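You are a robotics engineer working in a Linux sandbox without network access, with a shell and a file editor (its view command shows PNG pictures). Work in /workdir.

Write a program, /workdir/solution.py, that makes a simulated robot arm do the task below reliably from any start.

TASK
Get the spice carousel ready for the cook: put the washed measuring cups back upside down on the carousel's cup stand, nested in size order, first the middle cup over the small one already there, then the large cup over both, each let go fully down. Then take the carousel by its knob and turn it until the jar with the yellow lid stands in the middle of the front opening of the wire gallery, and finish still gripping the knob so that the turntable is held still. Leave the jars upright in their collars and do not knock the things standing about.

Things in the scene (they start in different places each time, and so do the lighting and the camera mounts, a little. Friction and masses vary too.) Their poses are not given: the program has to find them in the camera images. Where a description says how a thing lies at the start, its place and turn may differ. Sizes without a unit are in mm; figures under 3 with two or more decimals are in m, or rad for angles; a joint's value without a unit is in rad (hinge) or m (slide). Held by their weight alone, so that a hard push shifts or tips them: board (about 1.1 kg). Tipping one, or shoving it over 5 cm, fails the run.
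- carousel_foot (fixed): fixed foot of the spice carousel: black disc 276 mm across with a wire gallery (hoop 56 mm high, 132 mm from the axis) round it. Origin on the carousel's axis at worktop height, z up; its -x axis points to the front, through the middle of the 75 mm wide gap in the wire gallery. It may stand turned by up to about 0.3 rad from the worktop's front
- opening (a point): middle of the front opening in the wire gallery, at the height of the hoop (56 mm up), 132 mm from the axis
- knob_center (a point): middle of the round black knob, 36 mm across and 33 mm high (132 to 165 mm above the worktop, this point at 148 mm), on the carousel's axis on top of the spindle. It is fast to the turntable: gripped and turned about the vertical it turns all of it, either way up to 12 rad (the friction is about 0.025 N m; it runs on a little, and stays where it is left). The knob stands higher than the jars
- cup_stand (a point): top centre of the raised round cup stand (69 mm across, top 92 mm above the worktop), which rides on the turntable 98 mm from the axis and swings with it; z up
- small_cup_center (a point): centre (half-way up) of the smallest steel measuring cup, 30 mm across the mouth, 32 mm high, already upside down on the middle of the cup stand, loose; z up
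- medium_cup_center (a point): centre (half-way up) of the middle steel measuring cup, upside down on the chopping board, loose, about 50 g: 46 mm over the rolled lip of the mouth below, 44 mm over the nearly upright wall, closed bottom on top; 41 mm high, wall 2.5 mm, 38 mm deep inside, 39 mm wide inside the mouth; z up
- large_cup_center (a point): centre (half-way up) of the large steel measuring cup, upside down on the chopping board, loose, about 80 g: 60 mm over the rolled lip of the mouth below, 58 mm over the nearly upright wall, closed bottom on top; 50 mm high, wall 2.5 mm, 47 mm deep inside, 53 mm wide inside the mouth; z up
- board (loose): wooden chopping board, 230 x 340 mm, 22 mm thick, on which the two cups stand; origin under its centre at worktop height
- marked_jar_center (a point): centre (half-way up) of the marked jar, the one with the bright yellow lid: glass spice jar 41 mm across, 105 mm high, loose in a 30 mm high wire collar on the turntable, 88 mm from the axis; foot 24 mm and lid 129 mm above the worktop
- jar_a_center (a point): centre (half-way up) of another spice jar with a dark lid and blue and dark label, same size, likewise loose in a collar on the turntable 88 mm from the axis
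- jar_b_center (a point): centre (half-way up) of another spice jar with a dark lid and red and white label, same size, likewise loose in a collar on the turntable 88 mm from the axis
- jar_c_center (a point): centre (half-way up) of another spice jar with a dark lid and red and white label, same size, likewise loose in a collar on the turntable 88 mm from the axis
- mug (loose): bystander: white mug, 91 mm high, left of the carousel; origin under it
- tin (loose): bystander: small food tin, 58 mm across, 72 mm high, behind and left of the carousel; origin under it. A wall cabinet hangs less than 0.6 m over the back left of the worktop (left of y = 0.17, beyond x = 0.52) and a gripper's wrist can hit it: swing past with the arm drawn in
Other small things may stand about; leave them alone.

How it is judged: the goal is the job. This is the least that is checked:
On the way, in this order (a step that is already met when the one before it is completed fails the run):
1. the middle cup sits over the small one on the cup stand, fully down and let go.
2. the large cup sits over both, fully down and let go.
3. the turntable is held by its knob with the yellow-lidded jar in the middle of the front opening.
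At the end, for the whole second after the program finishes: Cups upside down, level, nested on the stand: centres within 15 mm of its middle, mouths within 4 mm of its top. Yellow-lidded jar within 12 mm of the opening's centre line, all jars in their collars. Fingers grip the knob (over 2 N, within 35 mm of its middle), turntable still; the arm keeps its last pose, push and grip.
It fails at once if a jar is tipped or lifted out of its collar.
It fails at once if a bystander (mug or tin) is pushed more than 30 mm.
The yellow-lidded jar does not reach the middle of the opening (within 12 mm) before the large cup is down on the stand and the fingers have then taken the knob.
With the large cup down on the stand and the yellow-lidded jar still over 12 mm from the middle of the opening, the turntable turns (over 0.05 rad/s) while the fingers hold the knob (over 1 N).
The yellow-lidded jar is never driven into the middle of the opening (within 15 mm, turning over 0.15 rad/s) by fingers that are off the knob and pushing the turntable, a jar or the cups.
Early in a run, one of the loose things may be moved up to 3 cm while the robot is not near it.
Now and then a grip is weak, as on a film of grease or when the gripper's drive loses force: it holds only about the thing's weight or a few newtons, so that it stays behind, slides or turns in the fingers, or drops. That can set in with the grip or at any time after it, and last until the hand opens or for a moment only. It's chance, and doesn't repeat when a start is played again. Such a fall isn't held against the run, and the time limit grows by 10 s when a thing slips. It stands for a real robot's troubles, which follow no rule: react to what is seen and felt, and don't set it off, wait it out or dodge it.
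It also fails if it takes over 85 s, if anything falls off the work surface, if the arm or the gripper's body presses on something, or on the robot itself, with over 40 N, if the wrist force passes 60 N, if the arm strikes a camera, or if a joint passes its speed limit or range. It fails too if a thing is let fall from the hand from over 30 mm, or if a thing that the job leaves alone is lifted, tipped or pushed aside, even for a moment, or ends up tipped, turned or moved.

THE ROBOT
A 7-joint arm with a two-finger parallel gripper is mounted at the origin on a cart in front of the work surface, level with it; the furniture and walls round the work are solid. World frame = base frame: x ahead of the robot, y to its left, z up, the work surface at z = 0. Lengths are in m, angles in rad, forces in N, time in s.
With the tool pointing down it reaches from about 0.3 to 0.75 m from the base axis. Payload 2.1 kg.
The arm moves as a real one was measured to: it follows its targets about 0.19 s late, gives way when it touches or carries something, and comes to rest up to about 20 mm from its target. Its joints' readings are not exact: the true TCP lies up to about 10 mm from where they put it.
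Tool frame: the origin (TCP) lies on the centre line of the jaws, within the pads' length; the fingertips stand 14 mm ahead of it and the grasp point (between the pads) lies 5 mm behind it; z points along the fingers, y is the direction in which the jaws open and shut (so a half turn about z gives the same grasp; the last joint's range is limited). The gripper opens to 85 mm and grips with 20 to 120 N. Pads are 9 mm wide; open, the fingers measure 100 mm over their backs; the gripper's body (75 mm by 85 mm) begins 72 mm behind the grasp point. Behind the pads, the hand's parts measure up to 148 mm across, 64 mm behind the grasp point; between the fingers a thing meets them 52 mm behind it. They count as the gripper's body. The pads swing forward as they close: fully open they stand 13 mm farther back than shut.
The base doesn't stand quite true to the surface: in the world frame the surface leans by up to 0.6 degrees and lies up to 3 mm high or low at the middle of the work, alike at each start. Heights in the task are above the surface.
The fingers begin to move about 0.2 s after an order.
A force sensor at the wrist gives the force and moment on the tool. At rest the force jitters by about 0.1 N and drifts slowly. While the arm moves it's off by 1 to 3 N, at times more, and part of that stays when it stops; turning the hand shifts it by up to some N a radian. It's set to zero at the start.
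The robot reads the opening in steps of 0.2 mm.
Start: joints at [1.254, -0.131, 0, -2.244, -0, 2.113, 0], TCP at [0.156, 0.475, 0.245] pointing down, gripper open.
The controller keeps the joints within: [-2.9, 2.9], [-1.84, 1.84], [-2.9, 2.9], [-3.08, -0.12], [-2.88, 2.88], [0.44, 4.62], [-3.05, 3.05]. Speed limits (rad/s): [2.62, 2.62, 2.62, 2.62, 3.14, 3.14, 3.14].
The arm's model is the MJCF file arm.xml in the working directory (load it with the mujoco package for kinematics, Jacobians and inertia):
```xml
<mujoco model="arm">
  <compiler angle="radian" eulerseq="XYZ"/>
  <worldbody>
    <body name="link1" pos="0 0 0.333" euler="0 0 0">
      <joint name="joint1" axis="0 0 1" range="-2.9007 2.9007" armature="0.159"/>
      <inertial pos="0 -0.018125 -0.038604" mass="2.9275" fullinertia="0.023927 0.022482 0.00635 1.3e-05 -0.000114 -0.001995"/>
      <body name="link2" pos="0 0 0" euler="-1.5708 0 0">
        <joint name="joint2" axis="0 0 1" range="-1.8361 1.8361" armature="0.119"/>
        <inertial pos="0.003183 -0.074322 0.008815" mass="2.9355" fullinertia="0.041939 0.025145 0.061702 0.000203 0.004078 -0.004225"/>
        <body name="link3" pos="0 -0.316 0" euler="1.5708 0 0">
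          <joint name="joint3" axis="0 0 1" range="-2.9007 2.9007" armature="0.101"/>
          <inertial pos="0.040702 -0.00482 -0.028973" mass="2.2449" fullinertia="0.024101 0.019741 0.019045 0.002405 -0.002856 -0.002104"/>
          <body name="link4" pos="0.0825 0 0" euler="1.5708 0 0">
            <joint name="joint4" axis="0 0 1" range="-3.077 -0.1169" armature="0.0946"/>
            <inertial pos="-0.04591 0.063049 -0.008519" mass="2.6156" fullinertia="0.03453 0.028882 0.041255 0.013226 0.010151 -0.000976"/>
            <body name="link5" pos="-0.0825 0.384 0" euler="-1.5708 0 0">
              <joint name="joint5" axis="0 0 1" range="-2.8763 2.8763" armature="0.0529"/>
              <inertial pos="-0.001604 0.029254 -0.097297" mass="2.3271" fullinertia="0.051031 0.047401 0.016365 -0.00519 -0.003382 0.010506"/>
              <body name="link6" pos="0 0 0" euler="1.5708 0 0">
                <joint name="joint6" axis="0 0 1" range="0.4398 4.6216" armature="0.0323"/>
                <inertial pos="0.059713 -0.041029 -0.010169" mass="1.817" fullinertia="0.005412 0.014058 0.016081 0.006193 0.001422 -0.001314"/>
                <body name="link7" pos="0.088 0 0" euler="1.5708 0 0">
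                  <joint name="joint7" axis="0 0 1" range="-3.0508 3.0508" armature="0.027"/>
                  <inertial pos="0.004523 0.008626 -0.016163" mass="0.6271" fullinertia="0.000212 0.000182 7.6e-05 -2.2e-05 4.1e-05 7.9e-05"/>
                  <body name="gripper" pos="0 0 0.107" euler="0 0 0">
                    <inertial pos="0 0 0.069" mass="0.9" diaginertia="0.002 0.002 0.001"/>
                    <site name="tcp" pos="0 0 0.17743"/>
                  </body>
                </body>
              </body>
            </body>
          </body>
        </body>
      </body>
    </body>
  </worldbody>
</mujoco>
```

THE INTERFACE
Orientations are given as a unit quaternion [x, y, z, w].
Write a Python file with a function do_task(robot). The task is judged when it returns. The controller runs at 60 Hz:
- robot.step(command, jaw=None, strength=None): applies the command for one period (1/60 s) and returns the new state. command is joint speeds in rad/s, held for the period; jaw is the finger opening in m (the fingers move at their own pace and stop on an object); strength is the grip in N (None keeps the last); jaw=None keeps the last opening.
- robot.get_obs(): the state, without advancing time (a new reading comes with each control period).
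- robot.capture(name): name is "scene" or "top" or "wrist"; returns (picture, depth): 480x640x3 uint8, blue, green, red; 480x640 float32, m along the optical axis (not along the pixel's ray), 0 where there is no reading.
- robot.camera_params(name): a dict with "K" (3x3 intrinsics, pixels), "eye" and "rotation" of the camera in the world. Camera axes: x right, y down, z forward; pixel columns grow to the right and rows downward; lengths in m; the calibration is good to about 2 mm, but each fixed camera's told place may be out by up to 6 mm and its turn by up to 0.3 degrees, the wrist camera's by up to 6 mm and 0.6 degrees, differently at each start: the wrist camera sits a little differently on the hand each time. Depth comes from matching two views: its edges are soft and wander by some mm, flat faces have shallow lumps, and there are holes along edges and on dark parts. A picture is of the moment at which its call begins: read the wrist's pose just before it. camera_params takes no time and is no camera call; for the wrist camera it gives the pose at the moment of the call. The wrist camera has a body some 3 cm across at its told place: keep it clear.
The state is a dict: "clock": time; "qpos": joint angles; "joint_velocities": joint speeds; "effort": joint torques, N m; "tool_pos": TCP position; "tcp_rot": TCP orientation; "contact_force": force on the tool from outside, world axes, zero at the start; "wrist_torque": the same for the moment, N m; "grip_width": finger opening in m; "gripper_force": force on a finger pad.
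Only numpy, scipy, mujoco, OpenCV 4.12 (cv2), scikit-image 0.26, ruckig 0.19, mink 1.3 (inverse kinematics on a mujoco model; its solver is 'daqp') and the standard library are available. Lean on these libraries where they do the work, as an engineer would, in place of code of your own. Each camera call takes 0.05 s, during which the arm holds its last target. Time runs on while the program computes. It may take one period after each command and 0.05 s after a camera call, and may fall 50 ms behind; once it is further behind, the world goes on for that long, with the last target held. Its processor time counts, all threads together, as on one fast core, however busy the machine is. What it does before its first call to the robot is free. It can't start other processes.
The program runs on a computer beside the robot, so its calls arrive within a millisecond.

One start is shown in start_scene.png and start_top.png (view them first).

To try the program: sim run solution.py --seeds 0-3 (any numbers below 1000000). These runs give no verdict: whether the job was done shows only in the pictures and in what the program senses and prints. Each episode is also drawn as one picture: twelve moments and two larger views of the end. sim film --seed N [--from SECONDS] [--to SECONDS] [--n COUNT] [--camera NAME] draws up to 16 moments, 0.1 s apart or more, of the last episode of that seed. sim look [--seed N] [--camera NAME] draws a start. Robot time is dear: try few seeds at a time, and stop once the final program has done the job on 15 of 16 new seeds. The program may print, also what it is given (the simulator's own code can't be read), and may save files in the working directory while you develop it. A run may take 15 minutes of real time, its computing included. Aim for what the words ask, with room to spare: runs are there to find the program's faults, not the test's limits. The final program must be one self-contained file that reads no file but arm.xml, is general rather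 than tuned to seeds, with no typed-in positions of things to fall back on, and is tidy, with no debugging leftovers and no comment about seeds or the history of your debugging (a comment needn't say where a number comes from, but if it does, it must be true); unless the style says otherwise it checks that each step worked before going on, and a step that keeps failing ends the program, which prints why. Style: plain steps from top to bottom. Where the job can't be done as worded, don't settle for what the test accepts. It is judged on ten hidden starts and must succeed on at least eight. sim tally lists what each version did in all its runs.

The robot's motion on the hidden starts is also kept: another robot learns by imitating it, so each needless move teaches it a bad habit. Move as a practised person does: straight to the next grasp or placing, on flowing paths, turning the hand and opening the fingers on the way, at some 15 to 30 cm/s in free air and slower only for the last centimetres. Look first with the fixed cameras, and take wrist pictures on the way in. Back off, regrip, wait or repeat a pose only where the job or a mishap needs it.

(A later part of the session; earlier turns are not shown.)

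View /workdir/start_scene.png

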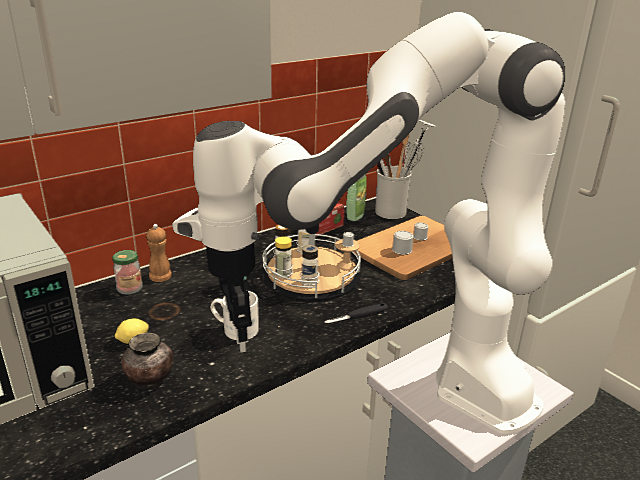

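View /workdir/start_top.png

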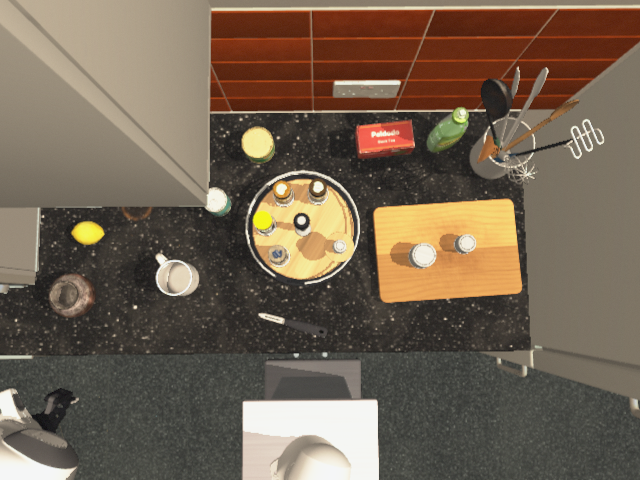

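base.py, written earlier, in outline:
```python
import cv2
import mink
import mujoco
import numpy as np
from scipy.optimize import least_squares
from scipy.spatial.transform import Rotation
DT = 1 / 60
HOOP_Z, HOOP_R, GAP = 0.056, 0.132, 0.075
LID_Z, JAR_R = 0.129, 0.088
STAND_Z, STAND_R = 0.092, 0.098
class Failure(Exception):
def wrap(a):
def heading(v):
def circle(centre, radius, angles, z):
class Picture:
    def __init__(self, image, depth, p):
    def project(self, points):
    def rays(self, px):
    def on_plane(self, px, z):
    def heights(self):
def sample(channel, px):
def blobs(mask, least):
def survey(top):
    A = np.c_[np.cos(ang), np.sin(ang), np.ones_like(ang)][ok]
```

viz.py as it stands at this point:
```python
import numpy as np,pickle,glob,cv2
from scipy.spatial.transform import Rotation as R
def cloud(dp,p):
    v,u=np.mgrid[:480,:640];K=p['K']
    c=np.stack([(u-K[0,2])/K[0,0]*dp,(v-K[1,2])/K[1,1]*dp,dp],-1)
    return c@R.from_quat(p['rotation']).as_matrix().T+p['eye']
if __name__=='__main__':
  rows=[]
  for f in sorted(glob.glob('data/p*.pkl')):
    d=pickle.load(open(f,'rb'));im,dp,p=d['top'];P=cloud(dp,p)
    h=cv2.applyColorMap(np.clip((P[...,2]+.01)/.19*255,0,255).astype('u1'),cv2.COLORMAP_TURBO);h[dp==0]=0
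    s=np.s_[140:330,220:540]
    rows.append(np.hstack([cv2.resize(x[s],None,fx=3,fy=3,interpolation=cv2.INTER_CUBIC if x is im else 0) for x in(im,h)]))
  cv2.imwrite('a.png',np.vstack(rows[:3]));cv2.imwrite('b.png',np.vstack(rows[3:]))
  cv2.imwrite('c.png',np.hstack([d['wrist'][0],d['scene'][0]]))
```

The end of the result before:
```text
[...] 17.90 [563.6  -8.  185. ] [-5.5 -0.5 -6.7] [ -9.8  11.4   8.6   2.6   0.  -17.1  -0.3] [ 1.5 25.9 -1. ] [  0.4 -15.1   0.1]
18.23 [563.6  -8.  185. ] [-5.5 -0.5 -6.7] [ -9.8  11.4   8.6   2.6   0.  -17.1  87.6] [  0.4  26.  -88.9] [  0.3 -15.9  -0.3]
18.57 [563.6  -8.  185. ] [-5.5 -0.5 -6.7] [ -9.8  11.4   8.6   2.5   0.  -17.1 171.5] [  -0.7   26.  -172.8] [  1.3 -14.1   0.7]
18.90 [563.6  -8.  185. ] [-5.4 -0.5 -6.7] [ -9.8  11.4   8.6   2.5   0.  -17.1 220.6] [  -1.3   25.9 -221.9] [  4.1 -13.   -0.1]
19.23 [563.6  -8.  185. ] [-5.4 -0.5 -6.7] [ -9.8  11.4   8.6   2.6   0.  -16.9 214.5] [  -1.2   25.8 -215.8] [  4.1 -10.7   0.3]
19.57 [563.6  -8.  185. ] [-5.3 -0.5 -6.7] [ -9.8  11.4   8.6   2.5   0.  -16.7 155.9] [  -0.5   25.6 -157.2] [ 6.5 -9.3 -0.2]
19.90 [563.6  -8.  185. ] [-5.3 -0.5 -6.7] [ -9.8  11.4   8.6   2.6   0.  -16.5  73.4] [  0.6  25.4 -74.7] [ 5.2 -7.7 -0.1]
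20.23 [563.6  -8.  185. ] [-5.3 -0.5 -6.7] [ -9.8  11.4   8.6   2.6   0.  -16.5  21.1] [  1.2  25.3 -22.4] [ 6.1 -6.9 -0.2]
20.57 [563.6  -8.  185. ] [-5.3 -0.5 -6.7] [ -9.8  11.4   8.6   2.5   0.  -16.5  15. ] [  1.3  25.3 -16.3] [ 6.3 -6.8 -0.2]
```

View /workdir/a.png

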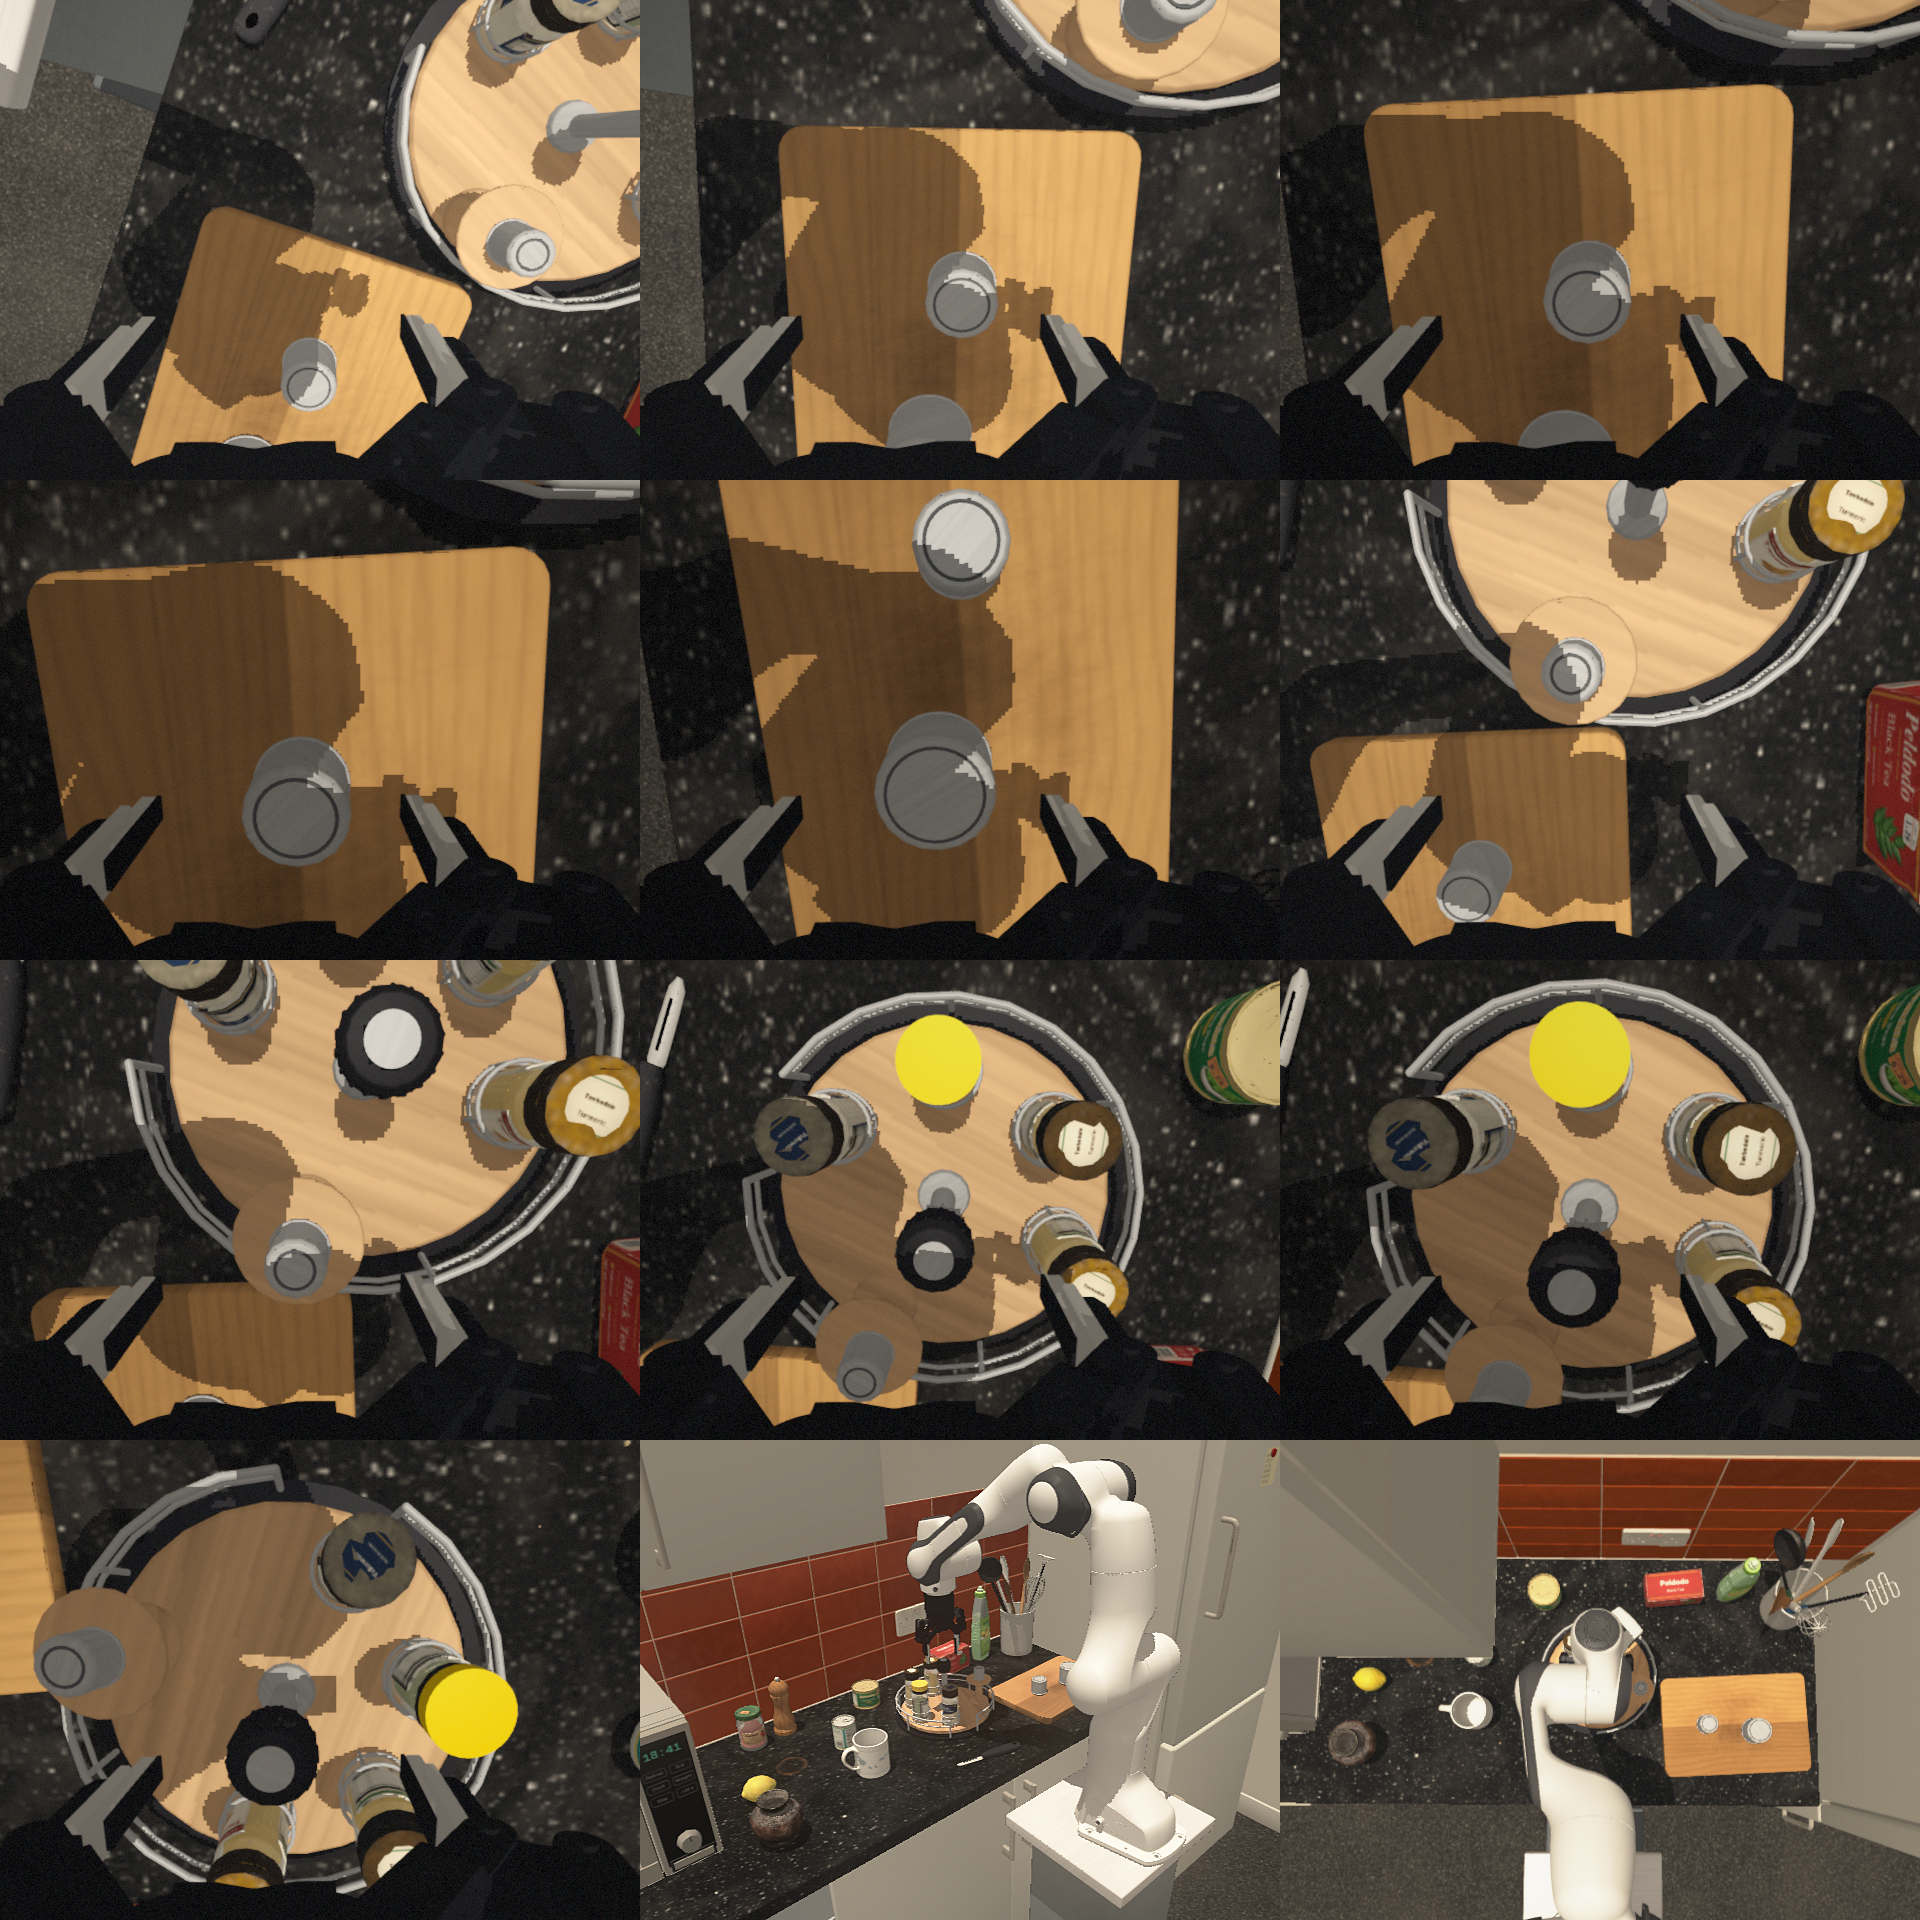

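```bash
cd /workdir; cat > id.py <<'E'
from base import *
import pickle,glob
from scipy.signal import savgol_filter
np.set_printoptions(precision=2,suppress=True,linewidth=200)
m=mujoco.MjModel.from_xml_path('arm.xml');d=mujoco.MjData(m)
D=[]
for f in sorted(glob.glob('data/h*.pkl')):
    s,log,pics=pickle.load(open(f,'rb'))
    t=np.array([l[2]['clock'] for l in log]);qt=np.array([l[1] for l in log])
    q,v,e=[np.array([l[2][k] for l in log]) for k in('qpos','joint_velocities','effort')]
    G=[];JJ=[];JR=[];MM=[]
    for a,b in zip(q,v):
        d.qpos=a;d.qvel=b;mujoco.mj_forward(m,d);G.append(d.qfrc_bias.copy())
        jp=np.zeros((3,7));jr=jp.copy();mujoco.mj_jac(m,d,jp,jr,d.body('gripper').xpos,m.body('gripper').id);JJ.append(jp.T@jp);JR.append(jr.T@jr)
        M=np.zeros((7,7))
        for i in range(7): mujoco.mj_mulM(m,d,M[i],np.eye(7)[i])
        MM.append(M)
    D.append((t,qt,q,v,e-np.array(G),np.array(JJ),np.array(JR),np.array(MM)))
for delay in np.arange(0,.12,.0167):
  A=[];B=[]
  for t,qt,q,v,e,JJ,JR,MM in D:
    er=np.stack([np.interp(t-delay,t,qt[:,j]) for j in range(7)],1)-q
    acc=np.gradient(savgol_filter(v,7,2,axis=0),t,axis=0)
    I=np.eye(7);mv=lambda M,x:np.einsum('nij,nj->ni',M,x)[...,None]
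    A.append(np.concatenate([er[:,:,None]*I,-v[:,:,None]*I,mv(JJ,er),mv(JR,er),-mv(JJ,v),-mv(JR,v),np.ones_like(v)[:,:,None]*I],2).reshape(-1,25));B.append(e.ravel())
  A=np.vstack(A);B=np.hstack(B);x=np.linalg.lstsq(A,B,rcond=None)[0];print(round(delay,3),np.std(A@x-B).round(4),x)
t,qt,q,v,e,JJ,JR,MM=D[0]
import sys
for i in range(0,len(t),25):print('%.2f'%t[i],v[i],e[i])
E
python id.py
cat > v6.py <<'E'
from viz import *
for f in sorted(glob.glob('data/p*.pkl')):
    d=pickle.load(open(f,'rb'));im,dp,p=d['scene'];P=cloud(dp,p)[dp>0]
    k=(abs(P[:,0]-.53)<.03)&(P[:,1]>.2)&(P[:,1]<.6)&(P[:,2]>.4);print('cab bottom',np.percentile(P[k,2],.5),np.median(P[k,0]))
for f in sorted(glob.glob('data/h*.pkl')):
    s,log,pics=pickle.load(open(f,'rb'));_,im,dp,p,o=pics[-1];P=cloud(dp,p)[dp>0];print(o['tool_pos'])
    for x in np.arange(.4,.62,.02):
        k=(abs(P[:,0]-x)<.01)&(P[:,2]>.4)&(P[:,1]<(.14 if x>.5 else .25))&(P[:,1]>-.1)
        if k.any():
          Q=P[k];print(round(x,2),'ymax',Q[:,1].max().round(3),'z there',Q[Q[:,1]>Q[:,1].max()-.02,2].max().round(3),'zmax',Q[:,2].max().round(3))
cv2.imwrite('c.png',np.hstack([pics[-1][1],pics[-2][1]]))
E
python v6.py
```

View /workdir/b.png

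```text
0.0 0.2377 [ 36.39  24.84  46.03  21.16 802.83  22.09   6.43   7.44   6.64   5.49   5.52   5.44   2.81   1.02 215.79   8.74  26.9    1.68  -0.02  -1.13   0.03   0.65   0.03   0.22   0.09]
0.017 0.1993 [ 39.95  26.13  45.76  23.33 437.72  23.01   7.88   7.39   6.84   3.01   5.97   4.39   2.82   1.23 254.29  10.22  29.94   1.82  -0.02  -0.93   0.03   0.48   0.02   0.17   0.07]
0.033 0.1574 [ 43.46  27.39  45.44  25.13  81.38  23.72   9.26   7.2    7.03  -0.4    6.29   3.28   2.76   1.38 300.17  11.84  32.91   1.92  -0.03  -0.71   0.02   0.28   0.01   0.1    0.05]
0.05 0.1212 [  46.6    28.78   45.     26.12 -137.76   24.36   10.28    6.81    7.24   -5.27    6.38    1.69    2.65    1.42  352.18   13.3    35.36    1.95   -0.03   -0.46    0.01    0.07    0.      0.03
    0.03]
0.067 0.1176 [ 48.85  30.63  44.41  25.88 -41.75  25.1   10.68   6.19   7.51 -11.78   6.18   0.03   2.51   1.33 405.78  14.13  36.54   1.83  -0.03  -0.21  -0.    -0.13  -0.    -0.02   0.02]
0.083 0.1586 [ 49.71  33.29  43.65  24.25 433.24  25.96  10.44   5.33   7.82 -19.75   5.66  -2.6    2.32   1.15 452.57  14.11  35.49   1.57  -0.04  -0.    -0.02  -0.28  -0.    -0.06   0.02]
0.1 0.2199 [  49.17   36.63   42.9    21.59 1105.51   26.7     9.78    4.31    8.08  -28.25    4.89   -5.57    2.02    0.91  484.02   13.54   31.65    1.25   -0.05    0.14   -0.04   -0.37   -0.     -0.07
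    0.03]
0.117 0.2835 [  47.57   39.98   42.32   18.54 1729.22   27.01    8.92    3.26    8.11  -35.98    4.02   -8.4     1.58    0.68  494.68   12.87   25.26    0.95   -0.05    0.2    -0.05   -0.38    0.     -0.07
    0.04]
0.07 [-0.  0. -0.  0. -0. -0.  0.] [ 0.25 -1.24  0.28  1.19 -0.03  0.3  -0.08]
0.48 [-0.03 -0.    0.   -0.02  0.   -0.    0.03] [-0.77 -2.28 -0.59  0.83  0.09  0.26  0.47]
0.90 [-0.22 -0.27 -0.   -0.29  0.   -0.    0.3 ] [-1.13 -4.15 -1.13  0.82  0.04  0.27  0.41]
1.32 [-0.56 -0.55 -0.02 -0.5   0.   -0.07  0.46] [-1.71 -3.53 -1.68  1.16 -0.04 -0.24  0.5 ]
1.73 [-1.07 -0.51 -0.02 -0.36 -0.   -0.13  0.3 ] [-1.93 -1.86 -1.5   1.47 -0.25 -0.1   0.4 ]
2.15 [-1.23  0.04  0.    0.02  0.    0.01  0.23] [-0.48 -0.17 -0.23  3.08 -0.21  1.17  0.45]
2.62 [-0.65  0.58 -0.    0.44 -0.    0.17  0.5 ] [-0.84 -0.24  0.15  2.94 -0.08  1.18  0.43]
3.08 [-0.22  0.56  0.    0.3   0.    0.2   0.36] [-0.09 -2.26  0.68  2.47  0.02  1.09  0.44]
3.55 [-0.07  0.36 -0.    0.1   0.    0.22  0.14] [-0.22 -3.07  0.8   2.71  0.15  1.02  0.32]
3.97 [-0.    0.07  0.    0.    0.    0.06  0.02] [-0.87 -2.17  0.35  2.6   0.1   1.02  0.38]
4.38 [ 0.  0.  0.  0. -0. -0.  0.] [-0.85 -1.55  0.36  2.2   0.12  0.98  0.42]
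4.80 [-0.  0. -0. -0.  0.  0. -0.] [-0.91 -1.59  0.39  2.21  0.16  0.99  0.33]
5.27 [-0.    0.    0.    0.    0.    0.01 -0.  ] [-0.86 -1.03  0.42  1.82  0.26  1.08  0.33]
5.68 [-0.    0.23  0.   -0.02  0.    0.23  0.  ] [-0.89 -1.07  0.42  0.39  0.18  1.05  0.4 ]
6.10 [ 0.    0.    0.   -0.    0.    0.02  0.  ] [-0.9  -2.1   0.41  1.28  0.28  1.04  0.34]
6.52 [-0.  0. -0.  0.  0.  0.  0.] [-0.89 -2.03  0.43  1.31  0.21  0.97  0.42]
6.98 [ 0.   -0.    0.01 -0.   -0.    0.    0.01] [-0.65 -1.95  0.42  1.86  0.15  1.02  0.36]
7.40 [ 0.  0. -0. -0. -0. -0. -0.] [-0.64 -1.94  0.39  1.82  0.11  1.05  0.39]
7.82 [-0.    0.    0.01 -0.    0.   -0.    0.01] [-0.35 -1.96  0.62  1.65  0.23  1.    0.33]
8.23 [-0.  0. -0.  0. -0.  0.  0.] [-0.32 -2.01  0.36  1.54  0.16  1.01  0.35]
8.65 [ 0.  0. -0. -0. -0.  0.  0.] [-0.26 -2.01  0.4   1.53  0.13  0.99  0.33]
9.07 [-0.21  0.    0.    0.12  0.   -0.01 -0.13] [-3.15 -2.89 -1.94  3.19 -0.05 -0.15 -0.41]
9.48 [-0.26  0.04  0.    0.28  0.   -0.22 -0.25] [ 0.86 -0.37  1.02  1.42 -0.26 -0.28 -0.29]
9.90 [-0.    0.03  0.01  0.01  0.   -0.   -0.  ] [-0.28 -1.64  0.22  2.38 -0.1  -0.12 -0.35]
10.37 [ 0.    0.    0.    0.02  0.   -0.03 -0.  ] [-0.31 -2.36  0.34  2.73 -0.17 -0.12 -0.32]
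10.78 [-0.   -0.22  0.01  0.16  0.   -0.37  0.  ] [ 0.37 -4.53  0.71  2.59 -0.15 -0.13 -0.28]
11.20 [ 0.38 -0.07  0.02 -0.11  0.    0.    0.36] [ 3.05 -3.02  2.57  0.15  0.3  -0.17  0.35]
11.62 [ 0.52 -0.06  0.01 -0.06  0.    0.    0.52] [-0.02 -3.54 -0.16  1.08  0.2   0.39  0.38]
12.03 [ 0.1   0.    0.    0.    0.   -0.    0.11] [-0.94 -3.43 -1.25  1.12  0.07  0.44  0.29]
12.45 [ 0. -0.  0.  0.  0.  0.  0.] [-0.06 -3.38 -0.8   1.14  0.14  0.49  0.37]
12.92 [ 0.03  0.   -0.   -0.02 -0.    0.    0.04] [ 1.88 -2.97  0.79  0.38  0.23  0.6   0.38]
13.33 [ 0.19 -0.    0.   -0.11  0.    0.1   0.17] [-0.25 -3.57 -0.78  1.13  0.18  1.09  0.27]
13.75 [ 0.  0.  0.  0. -0.  0.  0.] [-0.03 -3.68 -0.71  0.9   0.11  1.09  0.37]
14.22 [ 0. -0.  0.  0.  0.  0.  0.] [-0.03 -3.66 -0.73  0.96  0.14  1.06  0.29]
14.63 [-0.   -0.17  0.    0.06  0.   -0.18  0.  ] [-0.03 -4.99 -0.73  3.39  0.13 -0.18  0.39]
15.05 [ 0.07 -0.   -0.    0.    0.   -0.01  0.  ] [ 2.15 -2.41  1.06  2.37  0.19 -0.21  0.37]
15.47 [ 0.28  0.1  -0.    0.13  0.   -0.03  0.1 ] [ 0.67 -1.16  0.16  2.59  0.21 -0.22  0.35]
15.88 [ 0.04  0.06 -0.    0.07 -0.   -0.01  0.01] [-0.11 -2.02 -0.69  2.48  0.08 -0.16  0.32]
16.30 [ 0. -0. -0.  0. -0. -0. -0.] [ 0.39 -1.71 -0.4   2.52  0.07 -0.23  0.34]
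16.77 [ 0.    0.08  0.   -0.   -0.   -0.    0.  ] [ 0.36  0.02 -0.36  0.46  0.07  0.86  0.27]
17.18 [ 0.    0.05  0.    0.    0.    0.03 -0.  ] [ 0.44 -3.11 -0.35  1.64  0.18  1.1   0.29]
17.60 [-0. -0.  0.  0.  0.  0.  0.] [ 0.4  -2.56 -0.44  1.45  0.15  1.03  0.29]
18.07 [ 0.   -0.   -0.    0.   -0.    0.   -0.02] [ 0.88 -2.5   0.11  1.39 -0.14  1.08 -0.45]
18.48 [ 0.   -0.   -0.    0.    0.    0.   -0.63] [ 0.9  -2.47  0.04  1.38 -0.22  1.07 -0.44]
18.90 [-0.   -0.    0.    0.    0.    0.   -1.02] [ 0.87 -2.53  0.07  1.34 -0.15  1.04 -0.41]
19.32 [ 0.    0.   -0.    0.   -0.    0.   -1.01] [ 0.9  -2.42  0.12  1.44 -0.14  1.06 -0.39]
19.73 [-0.    0.   -0.    0.    0.    0.   -0.59] [ 0.76 -2.47  0.02  1.42 -0.08  1.07 -0.27]
20.15 [-0.   -0.   -0.   -0.   -0.    0.   -0.11] [ 0.82 -2.49 -0.    1.4  -0.14  0.93 -0.31]
20.57 [ 0.  0. -0. -0. -0. -0. -0.] [ 0.84 -2.49  0.    1.42 -0.12  0.99 -0.42]
cab bottom 0.5165547735236931 0.5259178778620248
cab bottom 0.520651493924708 0.5326496501172958
cab bottom 0.5141439607426244 0.52512239336411
cab bottom 0.5136904765021441 0.5168293526737281
cab bottom 0.5169555583936786 0.5276873942942978
cab bottom 0.5206168569857409 0.5351610828983652
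[ 0.55833835 -0.00849773  0.17834101]
0.4 ymax 0.091 z there 0.575 zmax 0.575
0.42 ymax 0.099 z there 0.555 zmax 0.555
0.44 ymax 0.119 z there 0.521 zmax 0.541
0.46 ymax 0.125 z there 0.51 zmax 0.524
0.48 ymax 0.126 z there 0.509 zmax 0.517
0.5 ymax 0.127 z there 0.497 zmax 0.522
0.52 ymax 0.115 z there 0.497 zmax 0.533
0.54 ymax 0.109 z there 0.432 zmax 0.541
0.56 ymax 0.036 z there 0.537 zmax 0.54
0.58 ymax 0.036 z there 0.533 zmax 0.538
0.6 ymax 0.036 z there 0.514 zmax 0.53
[0.54657193 0.06179039 0.17847201]
0.4 ymax 0.17 z there 0.547 zmax 0.553
0.42 ymax 0.183 z there 0.52 zmax 0.535
0.44 ymax 0.18 z there 0.518 zmax 0.52
0.46 ymax 0.183 z there 0.51 zmax 0.513
0.48 ymax 0.181 z there 0.505 zmax 0.519
0.5 ymax 0.14 z there 0.494 zmax 0.532
0.52 ymax 0.103 z there 0.539 zmax 0.541
0.54 ymax 0.109 z there 0.539 zmax 0.542
0.56 ymax 0.115 z there 0.535 zmax 0.538
0.58 ymax 0.125 z there 0.493 zmax 0.532
0.6 ymax 0.07 z there 0.481 zmax 0.481
```

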